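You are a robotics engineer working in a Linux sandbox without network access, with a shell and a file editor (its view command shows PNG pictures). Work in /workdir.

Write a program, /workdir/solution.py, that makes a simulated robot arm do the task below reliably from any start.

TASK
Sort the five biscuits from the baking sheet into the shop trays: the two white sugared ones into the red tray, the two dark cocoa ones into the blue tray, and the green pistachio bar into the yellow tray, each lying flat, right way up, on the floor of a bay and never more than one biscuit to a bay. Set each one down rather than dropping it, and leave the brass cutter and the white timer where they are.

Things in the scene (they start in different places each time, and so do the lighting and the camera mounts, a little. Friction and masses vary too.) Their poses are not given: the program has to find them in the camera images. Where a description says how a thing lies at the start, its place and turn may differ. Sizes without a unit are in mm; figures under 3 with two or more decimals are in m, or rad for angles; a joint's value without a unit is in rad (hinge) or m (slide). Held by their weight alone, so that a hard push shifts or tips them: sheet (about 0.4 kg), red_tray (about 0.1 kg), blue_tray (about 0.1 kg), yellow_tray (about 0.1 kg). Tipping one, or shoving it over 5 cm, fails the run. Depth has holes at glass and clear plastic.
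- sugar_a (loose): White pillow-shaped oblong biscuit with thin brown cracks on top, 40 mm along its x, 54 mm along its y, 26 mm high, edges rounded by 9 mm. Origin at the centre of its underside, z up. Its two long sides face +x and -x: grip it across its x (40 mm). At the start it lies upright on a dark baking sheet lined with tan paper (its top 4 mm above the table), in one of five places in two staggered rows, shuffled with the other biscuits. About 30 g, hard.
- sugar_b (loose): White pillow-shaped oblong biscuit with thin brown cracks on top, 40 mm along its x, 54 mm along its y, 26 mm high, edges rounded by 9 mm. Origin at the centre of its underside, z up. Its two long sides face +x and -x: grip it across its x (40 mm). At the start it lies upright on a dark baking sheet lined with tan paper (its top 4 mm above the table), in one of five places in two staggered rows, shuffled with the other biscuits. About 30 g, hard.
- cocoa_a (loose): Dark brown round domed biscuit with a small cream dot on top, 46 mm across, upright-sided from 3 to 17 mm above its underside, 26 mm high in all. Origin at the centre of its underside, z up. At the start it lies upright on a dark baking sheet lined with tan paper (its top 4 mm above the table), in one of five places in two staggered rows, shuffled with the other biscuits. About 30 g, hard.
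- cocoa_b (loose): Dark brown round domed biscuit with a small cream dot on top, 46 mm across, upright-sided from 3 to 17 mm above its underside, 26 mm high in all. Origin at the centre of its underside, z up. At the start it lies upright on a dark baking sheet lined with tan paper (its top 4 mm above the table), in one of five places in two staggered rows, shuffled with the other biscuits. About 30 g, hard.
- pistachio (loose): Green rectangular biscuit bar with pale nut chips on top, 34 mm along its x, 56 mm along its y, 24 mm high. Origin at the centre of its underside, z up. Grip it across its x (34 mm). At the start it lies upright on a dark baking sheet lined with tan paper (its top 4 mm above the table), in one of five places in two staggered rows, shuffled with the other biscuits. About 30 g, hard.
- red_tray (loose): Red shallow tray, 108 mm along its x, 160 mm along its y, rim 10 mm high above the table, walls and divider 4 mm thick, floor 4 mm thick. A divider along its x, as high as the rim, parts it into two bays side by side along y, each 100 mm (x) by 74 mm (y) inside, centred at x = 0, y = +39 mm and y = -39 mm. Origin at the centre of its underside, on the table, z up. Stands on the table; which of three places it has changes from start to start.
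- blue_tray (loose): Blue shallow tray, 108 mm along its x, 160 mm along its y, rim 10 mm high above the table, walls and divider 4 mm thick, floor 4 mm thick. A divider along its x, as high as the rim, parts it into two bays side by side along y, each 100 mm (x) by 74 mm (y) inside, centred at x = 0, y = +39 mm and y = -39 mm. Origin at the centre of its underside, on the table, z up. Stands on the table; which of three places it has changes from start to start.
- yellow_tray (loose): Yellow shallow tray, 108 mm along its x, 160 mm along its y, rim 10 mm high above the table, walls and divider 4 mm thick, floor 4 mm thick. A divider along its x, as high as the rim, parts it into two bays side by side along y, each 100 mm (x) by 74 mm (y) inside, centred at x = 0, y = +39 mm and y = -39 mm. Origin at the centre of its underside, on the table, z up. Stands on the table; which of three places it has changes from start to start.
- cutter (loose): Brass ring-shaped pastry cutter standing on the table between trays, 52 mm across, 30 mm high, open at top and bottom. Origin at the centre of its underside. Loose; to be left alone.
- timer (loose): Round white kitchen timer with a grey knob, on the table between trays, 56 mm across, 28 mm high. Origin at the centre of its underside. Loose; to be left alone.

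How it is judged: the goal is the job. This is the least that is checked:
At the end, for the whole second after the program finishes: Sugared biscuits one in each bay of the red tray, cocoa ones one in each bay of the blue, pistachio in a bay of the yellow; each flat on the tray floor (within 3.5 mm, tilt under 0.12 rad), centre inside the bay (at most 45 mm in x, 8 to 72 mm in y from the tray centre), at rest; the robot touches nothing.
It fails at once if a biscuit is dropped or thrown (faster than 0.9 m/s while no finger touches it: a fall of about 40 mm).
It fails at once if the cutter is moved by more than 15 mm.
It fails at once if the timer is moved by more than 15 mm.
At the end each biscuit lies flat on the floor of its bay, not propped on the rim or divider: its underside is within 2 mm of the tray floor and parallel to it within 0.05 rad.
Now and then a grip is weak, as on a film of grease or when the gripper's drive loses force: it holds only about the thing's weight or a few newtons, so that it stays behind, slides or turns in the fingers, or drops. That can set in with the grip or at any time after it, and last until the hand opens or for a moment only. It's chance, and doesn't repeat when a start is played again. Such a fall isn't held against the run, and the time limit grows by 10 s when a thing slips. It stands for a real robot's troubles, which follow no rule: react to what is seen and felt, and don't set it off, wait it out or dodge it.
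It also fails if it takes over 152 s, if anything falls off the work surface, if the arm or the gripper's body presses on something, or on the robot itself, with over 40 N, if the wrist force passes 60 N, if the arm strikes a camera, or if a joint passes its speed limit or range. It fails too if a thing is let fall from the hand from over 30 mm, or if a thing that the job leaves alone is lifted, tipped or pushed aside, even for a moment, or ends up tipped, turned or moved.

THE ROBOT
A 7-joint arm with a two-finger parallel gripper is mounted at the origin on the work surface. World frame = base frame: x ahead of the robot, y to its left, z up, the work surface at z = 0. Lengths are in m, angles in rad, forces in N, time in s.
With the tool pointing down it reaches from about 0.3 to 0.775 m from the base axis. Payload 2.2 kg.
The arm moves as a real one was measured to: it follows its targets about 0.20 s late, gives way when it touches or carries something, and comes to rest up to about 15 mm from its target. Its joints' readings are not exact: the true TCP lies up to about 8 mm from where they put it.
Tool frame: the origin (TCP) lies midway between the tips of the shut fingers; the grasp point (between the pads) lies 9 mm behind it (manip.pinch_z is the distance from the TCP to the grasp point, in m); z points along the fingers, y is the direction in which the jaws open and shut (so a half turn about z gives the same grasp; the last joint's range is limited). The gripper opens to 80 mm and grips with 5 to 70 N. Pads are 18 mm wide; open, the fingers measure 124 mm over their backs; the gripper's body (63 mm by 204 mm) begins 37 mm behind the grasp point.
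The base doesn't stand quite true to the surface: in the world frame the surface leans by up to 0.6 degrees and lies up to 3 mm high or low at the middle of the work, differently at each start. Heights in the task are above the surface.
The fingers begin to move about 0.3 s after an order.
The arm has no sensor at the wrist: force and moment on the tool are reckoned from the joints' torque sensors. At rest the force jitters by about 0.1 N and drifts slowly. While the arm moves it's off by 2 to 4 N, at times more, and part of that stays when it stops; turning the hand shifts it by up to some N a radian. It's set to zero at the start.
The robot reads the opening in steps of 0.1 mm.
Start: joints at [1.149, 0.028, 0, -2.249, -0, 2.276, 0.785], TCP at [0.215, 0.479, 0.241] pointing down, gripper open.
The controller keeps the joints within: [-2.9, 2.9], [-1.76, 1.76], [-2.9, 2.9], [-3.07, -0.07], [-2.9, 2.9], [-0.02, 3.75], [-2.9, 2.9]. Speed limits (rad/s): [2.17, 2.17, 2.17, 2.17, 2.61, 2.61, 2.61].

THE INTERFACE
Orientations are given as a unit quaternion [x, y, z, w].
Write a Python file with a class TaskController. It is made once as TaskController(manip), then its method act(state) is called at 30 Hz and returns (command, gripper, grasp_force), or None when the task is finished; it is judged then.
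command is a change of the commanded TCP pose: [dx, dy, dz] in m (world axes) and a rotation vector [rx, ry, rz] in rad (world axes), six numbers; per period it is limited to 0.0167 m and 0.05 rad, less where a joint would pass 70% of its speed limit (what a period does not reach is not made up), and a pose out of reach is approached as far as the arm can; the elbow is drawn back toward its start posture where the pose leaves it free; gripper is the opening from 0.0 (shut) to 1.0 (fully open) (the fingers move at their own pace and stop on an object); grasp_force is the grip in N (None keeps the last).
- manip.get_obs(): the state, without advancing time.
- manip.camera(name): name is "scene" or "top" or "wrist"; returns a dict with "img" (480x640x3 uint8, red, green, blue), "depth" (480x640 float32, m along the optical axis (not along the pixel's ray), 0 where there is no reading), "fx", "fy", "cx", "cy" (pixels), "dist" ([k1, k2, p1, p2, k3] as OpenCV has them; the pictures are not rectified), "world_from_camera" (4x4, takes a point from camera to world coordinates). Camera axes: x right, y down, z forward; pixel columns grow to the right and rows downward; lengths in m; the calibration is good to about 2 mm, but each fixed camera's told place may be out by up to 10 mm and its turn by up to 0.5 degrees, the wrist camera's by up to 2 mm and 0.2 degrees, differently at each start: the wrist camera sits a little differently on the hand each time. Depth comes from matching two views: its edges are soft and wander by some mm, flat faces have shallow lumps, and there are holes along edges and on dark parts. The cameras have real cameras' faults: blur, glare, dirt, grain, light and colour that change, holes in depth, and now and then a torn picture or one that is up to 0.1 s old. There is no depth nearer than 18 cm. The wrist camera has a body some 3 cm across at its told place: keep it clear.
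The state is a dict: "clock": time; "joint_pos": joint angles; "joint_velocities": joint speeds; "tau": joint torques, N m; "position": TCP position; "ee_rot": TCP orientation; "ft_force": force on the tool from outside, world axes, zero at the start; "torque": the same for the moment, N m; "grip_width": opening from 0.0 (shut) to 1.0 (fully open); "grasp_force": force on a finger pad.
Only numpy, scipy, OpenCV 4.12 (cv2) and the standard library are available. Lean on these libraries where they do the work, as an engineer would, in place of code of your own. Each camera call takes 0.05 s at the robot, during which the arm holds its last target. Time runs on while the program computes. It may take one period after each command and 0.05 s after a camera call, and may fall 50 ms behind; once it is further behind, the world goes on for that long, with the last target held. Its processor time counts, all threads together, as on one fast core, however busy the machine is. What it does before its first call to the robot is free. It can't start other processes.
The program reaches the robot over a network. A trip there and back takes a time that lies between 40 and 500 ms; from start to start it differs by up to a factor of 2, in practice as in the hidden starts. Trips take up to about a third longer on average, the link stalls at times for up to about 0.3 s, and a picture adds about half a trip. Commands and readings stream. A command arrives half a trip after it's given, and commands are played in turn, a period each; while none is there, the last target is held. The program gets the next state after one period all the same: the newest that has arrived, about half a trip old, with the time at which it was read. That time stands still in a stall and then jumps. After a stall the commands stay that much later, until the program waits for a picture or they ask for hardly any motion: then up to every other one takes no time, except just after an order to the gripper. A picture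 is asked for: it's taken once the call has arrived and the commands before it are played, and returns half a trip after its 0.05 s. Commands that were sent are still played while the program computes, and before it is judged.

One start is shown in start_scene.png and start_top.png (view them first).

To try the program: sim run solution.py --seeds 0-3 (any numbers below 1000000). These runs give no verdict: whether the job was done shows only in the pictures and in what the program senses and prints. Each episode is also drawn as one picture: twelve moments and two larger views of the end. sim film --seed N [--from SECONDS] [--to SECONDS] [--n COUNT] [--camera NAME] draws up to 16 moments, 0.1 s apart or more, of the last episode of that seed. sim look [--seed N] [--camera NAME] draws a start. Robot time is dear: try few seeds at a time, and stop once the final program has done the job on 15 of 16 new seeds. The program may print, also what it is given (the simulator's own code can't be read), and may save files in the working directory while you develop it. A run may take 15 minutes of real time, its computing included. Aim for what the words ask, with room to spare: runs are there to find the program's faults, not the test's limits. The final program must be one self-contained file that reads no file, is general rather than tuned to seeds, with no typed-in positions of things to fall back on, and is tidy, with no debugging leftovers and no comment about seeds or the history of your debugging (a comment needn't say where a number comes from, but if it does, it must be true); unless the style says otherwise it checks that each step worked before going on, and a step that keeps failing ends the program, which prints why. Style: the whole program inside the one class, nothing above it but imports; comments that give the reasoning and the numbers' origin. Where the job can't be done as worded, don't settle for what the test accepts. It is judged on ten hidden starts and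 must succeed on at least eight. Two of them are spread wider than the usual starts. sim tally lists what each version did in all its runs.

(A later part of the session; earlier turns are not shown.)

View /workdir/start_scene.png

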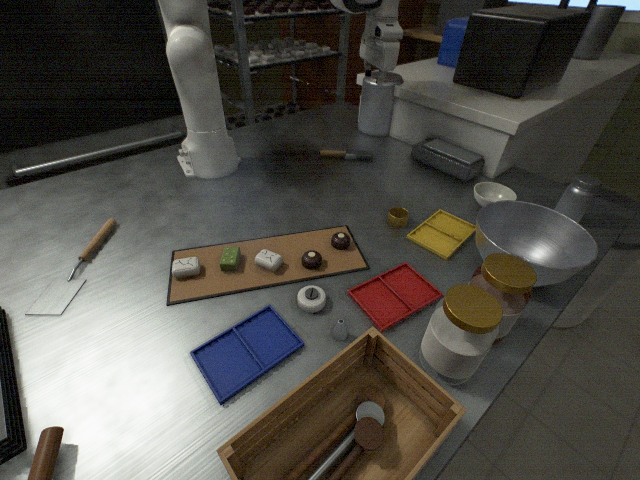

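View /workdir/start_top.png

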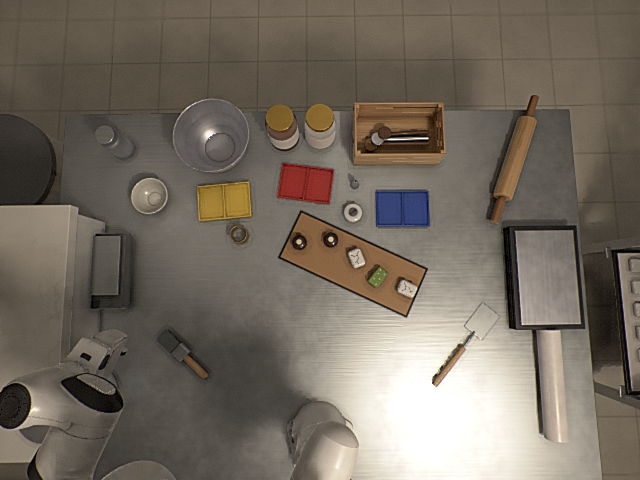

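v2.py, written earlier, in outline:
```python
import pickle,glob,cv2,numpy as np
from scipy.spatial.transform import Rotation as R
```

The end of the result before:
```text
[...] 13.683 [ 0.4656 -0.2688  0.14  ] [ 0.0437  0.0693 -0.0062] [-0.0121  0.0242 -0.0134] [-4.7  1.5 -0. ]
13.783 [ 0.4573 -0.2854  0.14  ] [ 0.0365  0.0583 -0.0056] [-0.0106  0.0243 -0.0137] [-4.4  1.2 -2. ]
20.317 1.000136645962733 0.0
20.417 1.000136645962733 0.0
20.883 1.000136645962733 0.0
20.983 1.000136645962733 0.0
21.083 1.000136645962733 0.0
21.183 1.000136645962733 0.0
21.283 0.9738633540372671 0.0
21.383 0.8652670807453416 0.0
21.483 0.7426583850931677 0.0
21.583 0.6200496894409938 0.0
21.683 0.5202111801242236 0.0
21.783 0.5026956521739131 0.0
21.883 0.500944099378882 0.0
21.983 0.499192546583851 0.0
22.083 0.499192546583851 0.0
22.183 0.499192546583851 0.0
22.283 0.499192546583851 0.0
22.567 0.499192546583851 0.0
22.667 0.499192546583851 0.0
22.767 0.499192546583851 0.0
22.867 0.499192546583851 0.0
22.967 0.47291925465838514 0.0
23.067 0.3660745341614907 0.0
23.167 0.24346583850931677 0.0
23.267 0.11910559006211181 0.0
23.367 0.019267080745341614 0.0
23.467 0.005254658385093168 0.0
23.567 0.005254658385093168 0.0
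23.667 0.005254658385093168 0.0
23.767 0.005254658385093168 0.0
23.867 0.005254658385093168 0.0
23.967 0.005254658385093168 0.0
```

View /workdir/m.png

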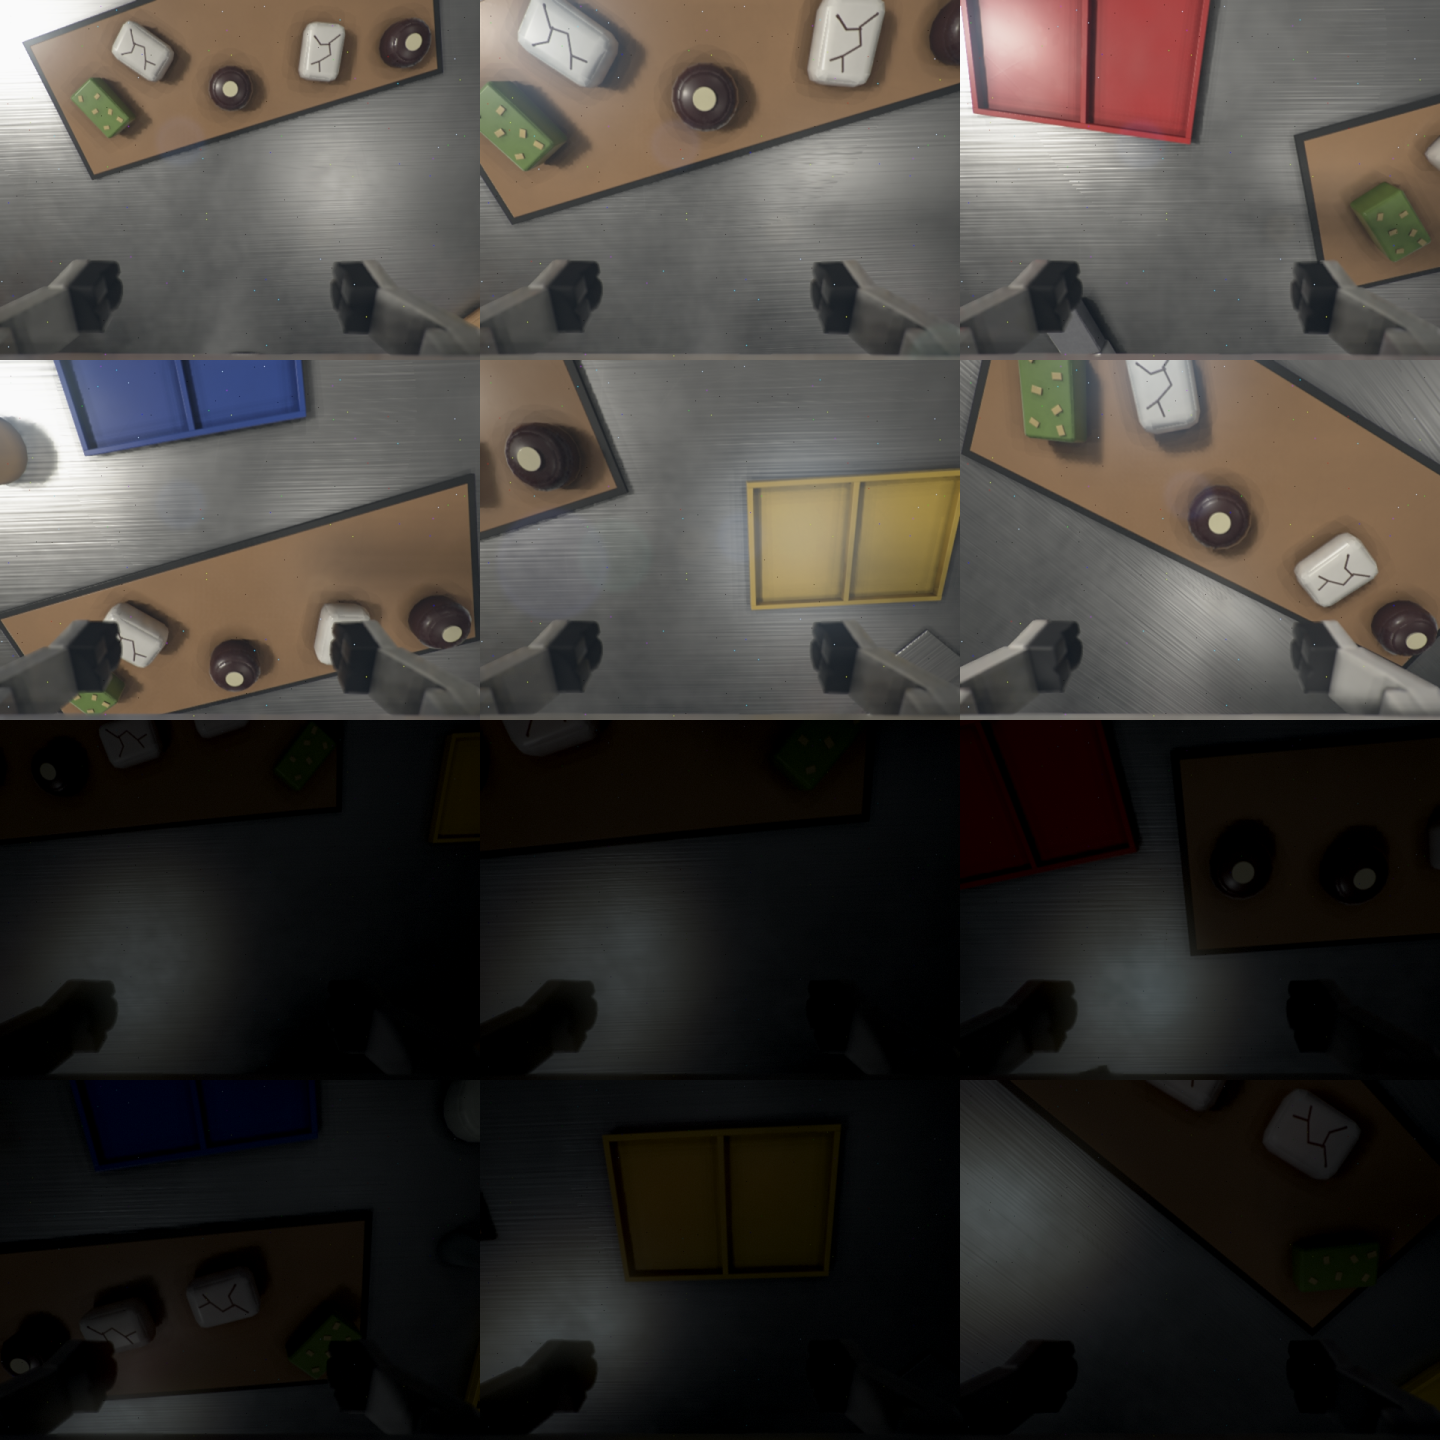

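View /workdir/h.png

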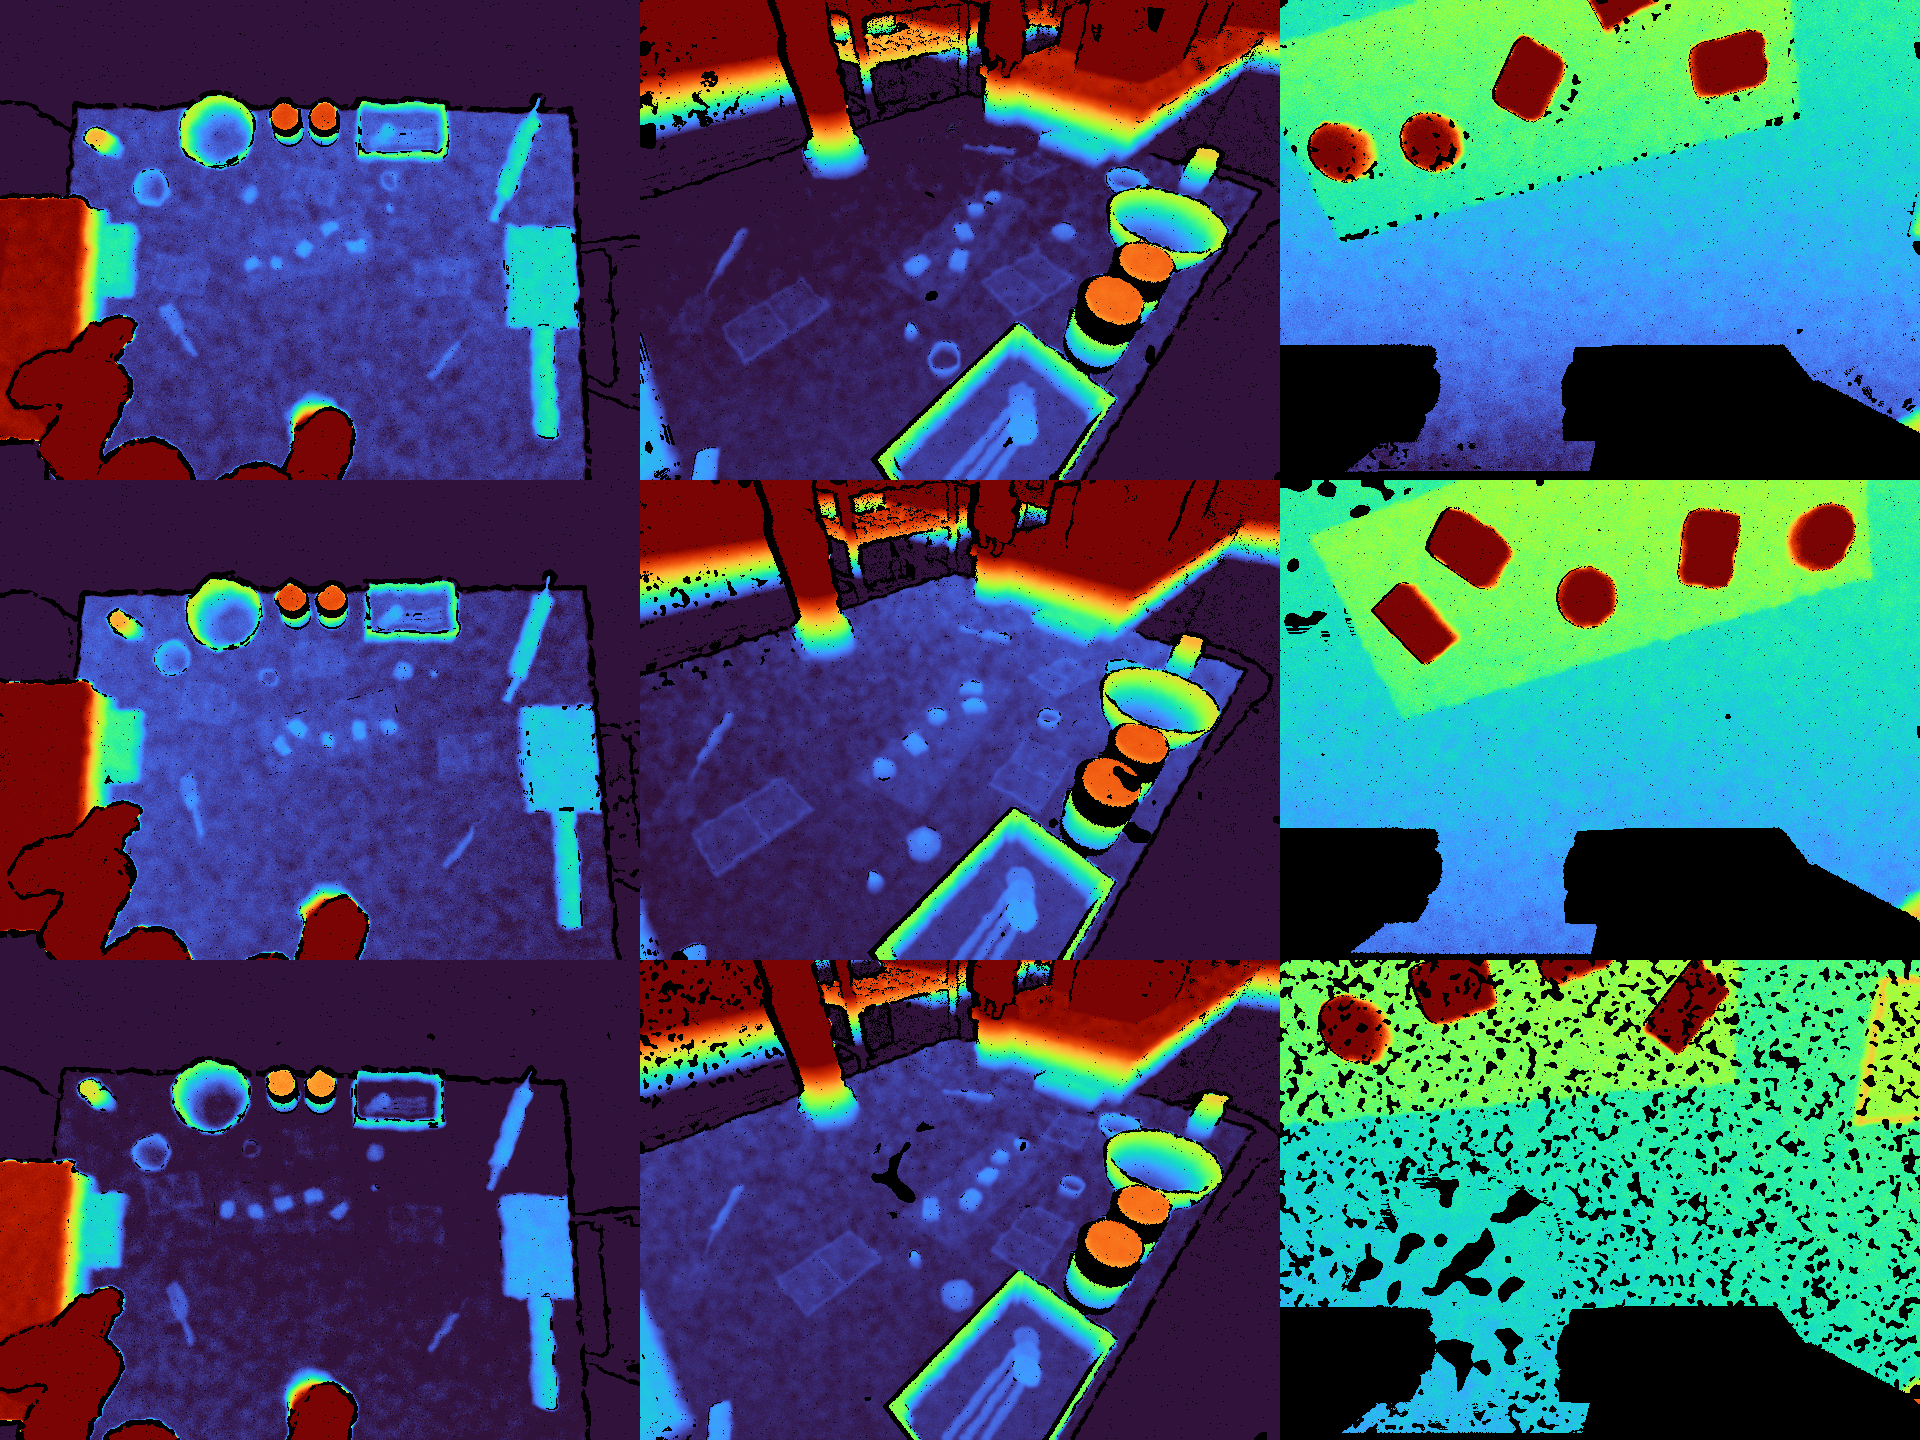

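```bash
cd /workdir; cat > v3.py <<'E'
from v2 import *
rows=[];orth=[]
for k,f in enumerate(sorted(glob.glob('data/p_*'))):
    log,pics=pickle.load(open(f,'rb'))
    row=[]
    for n,c,st in pics[2:9]:
        W=cloud(c); im=cv2.GaussianBlur(c['img'].astype('f4'),(0,0),3); sat=(im.max(2)-im.min(2))/(im.max(2)+1)
        tan=(im[...,0]>1.25*im[...,2])|(sat>.45)
        ok=(c['depth']>0)&(cv2.dilate(tan.astype('u1'),np.ones((41,41)))==0)&(abs(W[...,2])<.02)
        P=W[ok]; T=c['world_from_camera']
        A=np.c_[P[:,:2]-T[:2,3],np.ones(len(P))];m=np.ones(len(P),bool)
        for t in (.008,.004,.003,.002,.002):
            co=np.linalg.lstsq(A[m],P[m,2],rcond=None)[0];r=P[:,2]-A@co;m=abs(r)<t
        print(st['position'],co,m.mean().round(2),r[m].std().round(4))
        h=W[...,2]-(W[...,:2]-T[:2,3])@co[:2]-co[2]
        v=cv2.applyColorMap(np.clip((h+.004)/.016*255,0,255).astype('u1'),cv2.COLORMAP_TURBO);v[c['depth']==0]=0
        row.append(cv2.resize(v,(480,360)))
    rows.append(np.hstack([row[1],row[3],row[4],row[5]]))
    c=pics[0][1];W=cloud(c);ok=c['depth']>0
    P=W[ok];H=np.zeros((250,400));i=((1-P[:,0])/.004).astype(int);j=((.8-P[:,1])/.004).astype(int);m=(i>=0)&(i<250)&(j>=0)&(j<400)
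    np.maximum.at(H,(i[m],j[m]),P[m,2]); 
    C=np.zeros((250,400,3),'u1');C[i[m],j[m]]=c['img'][ok][m][:,::-1]
    o=np.hstack([C,cv2.applyColorMap(np.clip(H/.2*255,0,255).astype('u1'),cv2.COLORMAP_TURBO)]);o=cv2.resize(o,None,fx=2,fy=2,interpolation=0);o[::50,::4]=255;o[::4,::50]=255
    orth.append(o)
    print()
cv2.imwrite('h.png',np.vstack(rows));cv2.imwrite('m.png',np.vstack(orth))
E
python3 v3.py
```

View /workdir/h.png

View /workdir/m.png

```text
[0.2149 0.4788 0.2406] [0.0225 0.0165 0.002 ] 0.96 0.0008
[ 0.414  -0.0001  0.2485] [ 0.0269 -0.002   0.0023] 0.99 0.0008
[0.4174 0.0001 0.139 ] [0.0265 0.0003 0.0019] 1.0 0.0006
[0.497  0.2978 0.1383] [0.028  0.0097 0.0043] 0.99 0.0007
[ 0.5963 -0.0001  0.1387] [ 0.0272 -0.002   0.0046] 1.0 0.0007
[ 0.4514 -0.2996  0.1345] [ 0.0201 -0.0112  0.0016] 0.98 0.0007
[0.4526 0.0021 0.1357] [ 0.0265 -0.0026  0.0018] 1.0 0.0006

[0.2149 0.4788 0.2406] [0.0176 0.02   0.0075] 0.98 0.0008
[ 0.414  -0.0001  0.2485] [ 0.0198 -0.0011  0.0038] 0.99 0.0008
[0.4174 0.0001 0.139 ] [0.0247 0.0032 0.0042] 0.93 0.0007
[0.497  0.2978 0.1384] [0.0208 0.0104 0.0063] 0.97 0.0007
[ 0.5963 -0.0001  0.1387] [ 0.0201 -0.0012  0.0045] 0.92 0.0007
[ 0.4514 -0.2996  0.1344] [ 0.0123 -0.0112  0.0015] 0.98 0.0007
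[0.4526 0.002  0.1357] [ 0.0212 -0.0003  0.0032] 0.97 0.0006

[0.2149 0.4788 0.2406] [0.005  0.0123 0.0065] 0.98 0.0008
[ 0.414  -0.0001  0.2485] [ 0.0086 -0.0063  0.0044] 0.99 0.0008
[0.4174 0.0001 0.139 ] [ 0.0084 -0.0042  0.0042] 1.0 0.0006
[0.497  0.2978 0.1384] [0.0099 0.0053 0.0042] 1.0 0.0006
[ 0.5963 -0.0001  0.1387] [ 0.0091 -0.0064  0.0036] 0.98 0.0007
[ 0.4514 -0.2996  0.1345] [ 0.0019 -0.0157  0.0043] 0.98 0.0007
[0.4526 0.0021 0.1357] [ 0.0088 -0.0069  0.0036] 1.0 0.0006
```

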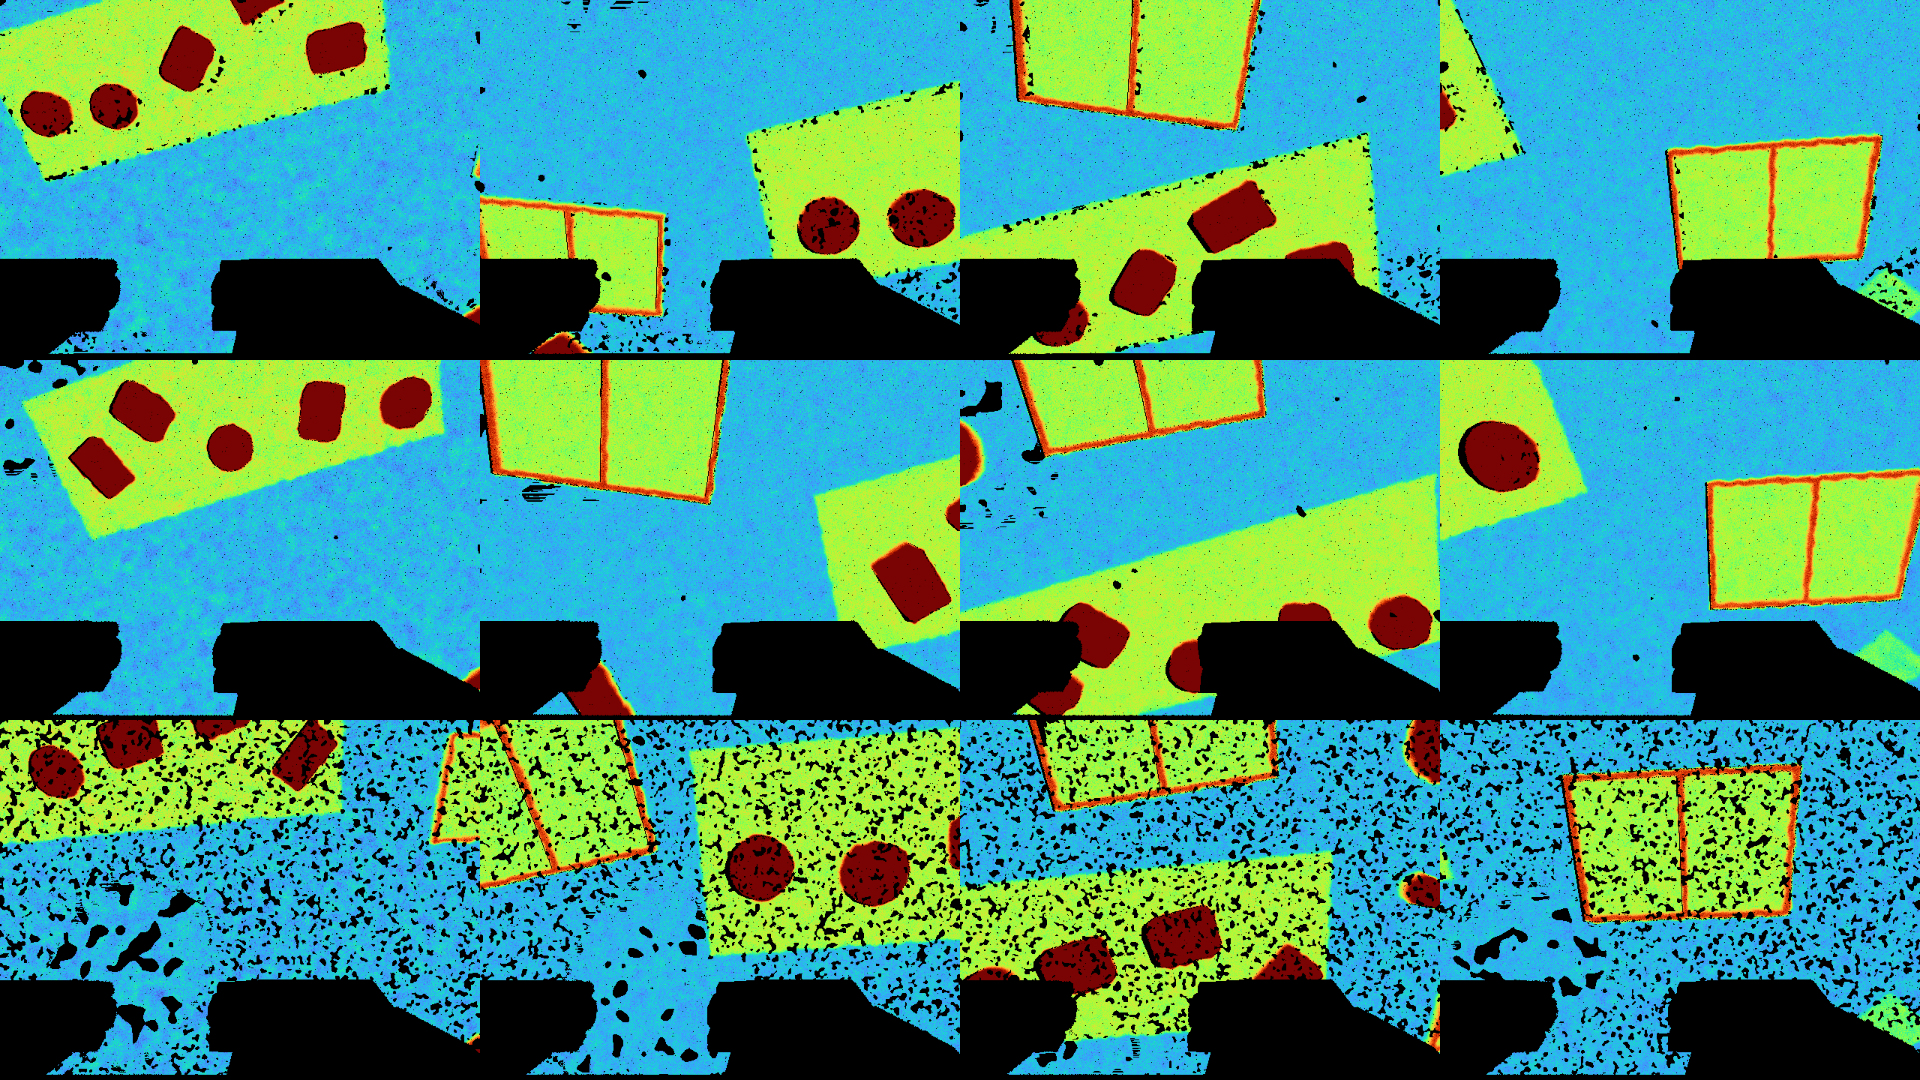

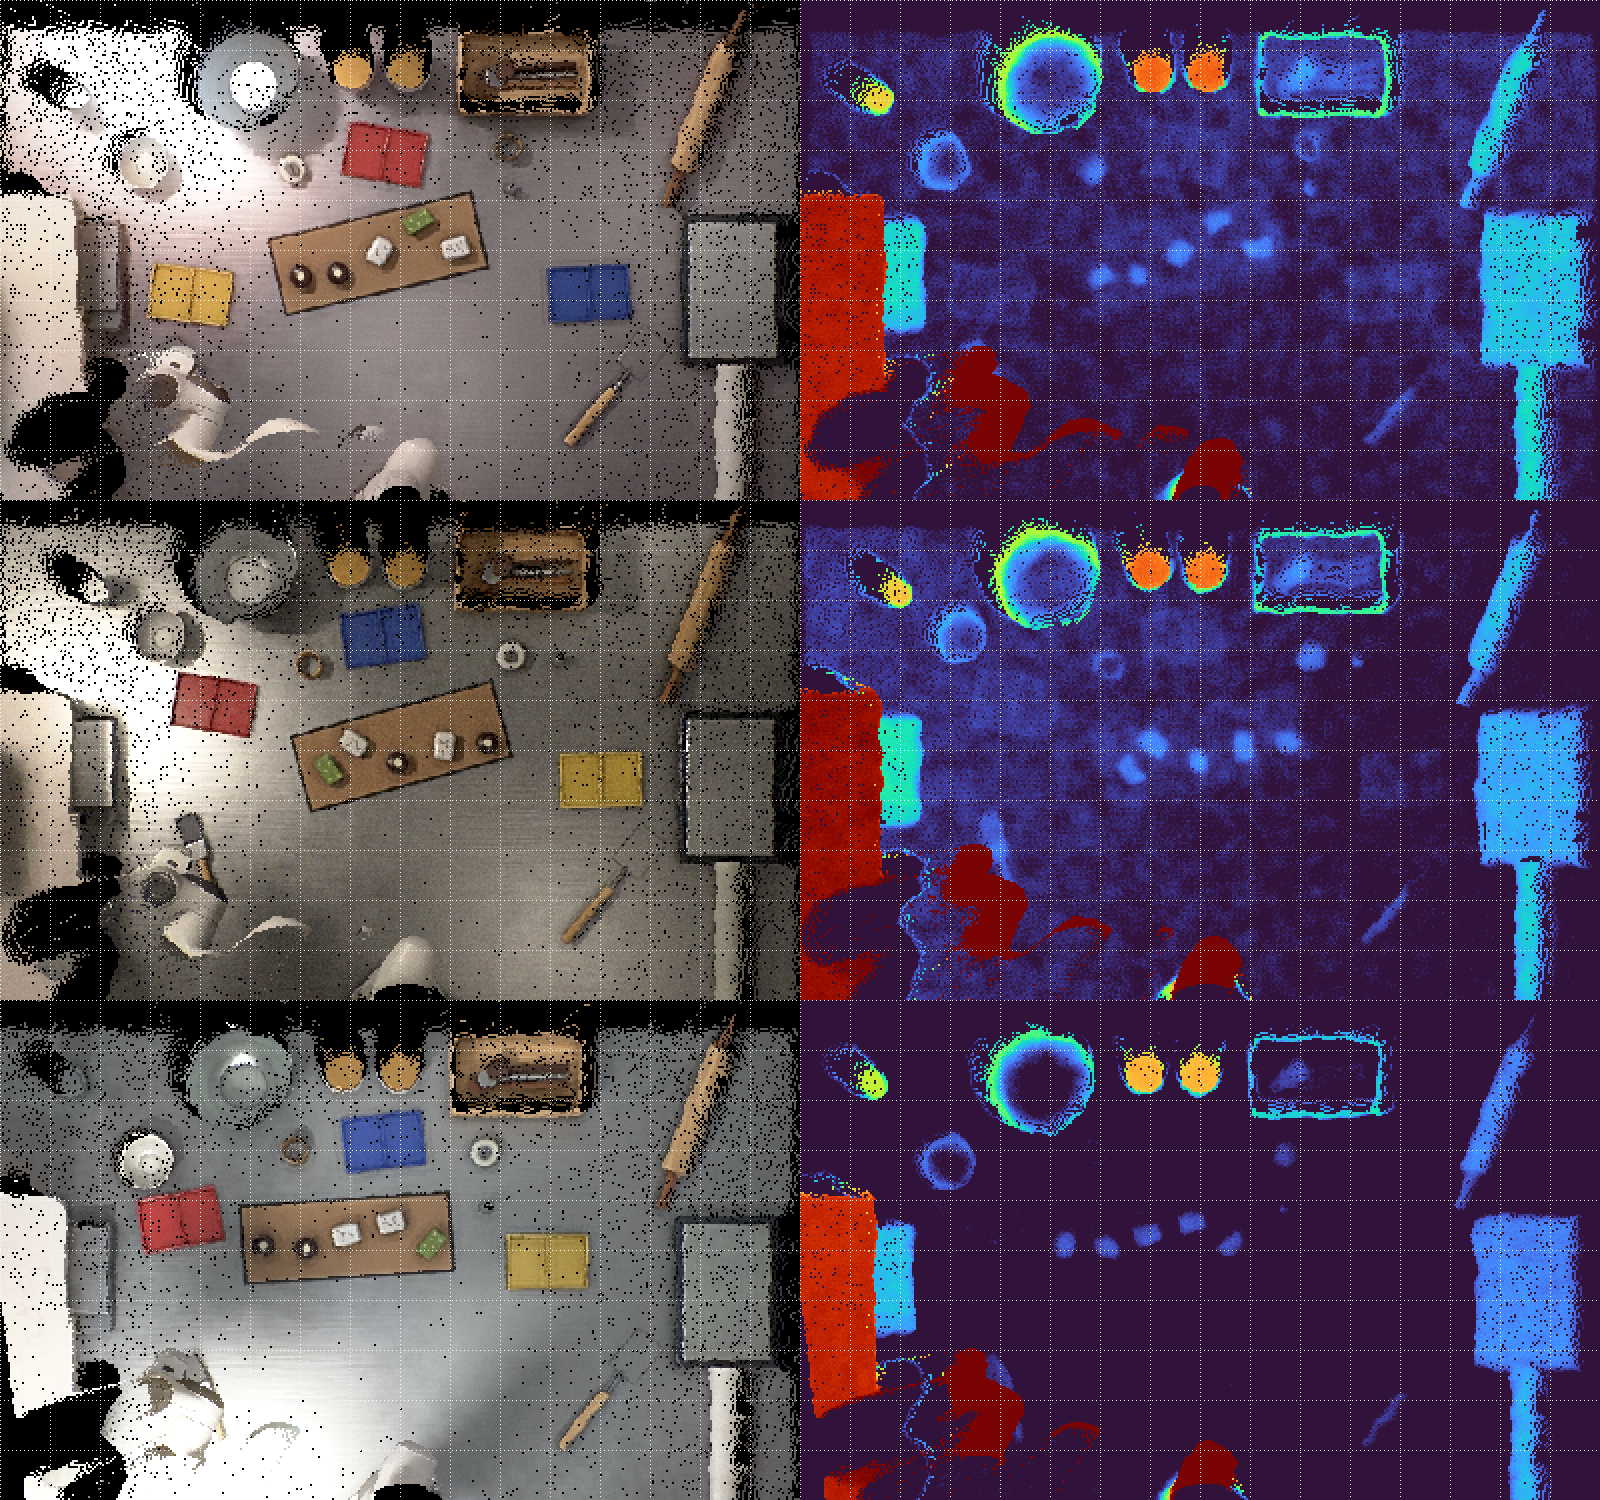

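```bash
cd /workdir; cat > snap.py <<'E'
import pickle, time, random
class TaskController:
    def __init__(s, m): s.m=m
    def act(s, st):
        t=st['clock']; p={n:s.m.camera(n) for n in ('top','scene','wrist')}
        f=f'/workdir/data/s_{time.time_ns()}.pkl'; pickle.dump(p,open(f,'wb')); print(f, s.m.get_obs()['clock'], p['wrist']['img'].mean())
E
time sim run snap.py --seeds 10-33 | grep -E "^seed.*ran|data/" | paste - -
```

```text
seed 10: ran (1.77 s)	    /workdir/data/s_1799220522371845119.pkl 0.4417 103.18902994791667
seed 11: ran (1.73 s)	    /workdir/data/s_1799220522009774830.pkl 0.4083 93.87949110243055
seed 12: ran (1.82 s)	    /workdir/data/s_1799220522148679989.pkl 0.4833 17.109555121527777
seed 13: ran (1.88 s)	    /workdir/data/s_1799220521846414730.pkl 0.5333 99.71615668402778
seed 14: ran (1.79 s)	    /workdir/data/s_1799220529860088237.pkl 0.4583 99.37476128472223
seed 15: ran (1.77 s)	    /workdir/data/s_1799220529665432378.pkl 0.4417 101.54227430555555
seed 16: ran (1.96 s)	    /workdir/data/s_1799220529957141960.pkl 0.6083 94.57036892361111
seed 17: ran (1.75 s)	    /workdir/data/s_1799220529859590786.pkl 0.4167 32.26607313368056
seed 18: ran (1.78 s)	    /workdir/data/s_1799220537738943731.pkl 0.45 22.953313802083333
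seed 19: ran (1.89 s)	    /workdir/data/s_1799220538508099349.pkl 0.5417 22.119303385416668
seed 20: ran (1.77 s)	    /workdir/data/s_1799220537867632503.pkl 0.4333 13.975986328125
seed 21: ran (1.91 s)	    /workdir/data/s_1799220538637697978.pkl 0.5583 13.915538194444444
seed 22: ran (1.78 s)	    /workdir/data/s_1799220548086681992.pkl 0.45 11.691063368055556
seed 23: ran (1.95 s)	    /workdir/data/s_1799220548485939242.pkl 0.6 131.76074978298612
seed 24: ran (1.95 s)	    /workdir/data/s_1799220548214901745.pkl 0.6 150.8485329861111
seed 25: ran (1.83 s)	    /workdir/data/s_1799220549748805205.pkl 0.4917 87.24039279513889
seed 26: ran (1.78 s)	    /workdir/data/s_1799220558898550642.pkl 0.45 94.93080078125
seed 27: ran (1.77 s)	    /workdir/data/s_1799220558082206230.pkl 0.4417 116.67856553819445
seed 28: ran (1.79 s)	    /workdir/data/s_1799220559537192172.pkl 0.4583 88.07259657118055
seed 29: ran (1.72 s)	    /workdir/data/s_1799220559270880494.pkl 0.3917 99.65421875
seed 30: ran (1.84 s)	    /workdir/data/s_1799220566207442463.pkl 0.5 110.199296875
seed 31: ran (1.85 s)	    /workdir/data/s_1799220567505724834.pkl 0.5083 16.16353949652778
seed 32: ran (1.82 s)	    /workdir/data/s_1799220567330931333.pkl 0.4833 37.780223524305555
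seed 33: ran (1.72 s)	    /workdir/data/s_1799220567978371882.pkl 0.3917 69.97808702256944

real	0m56.214s
user	0m0.049s
sys	0m0.013s
```

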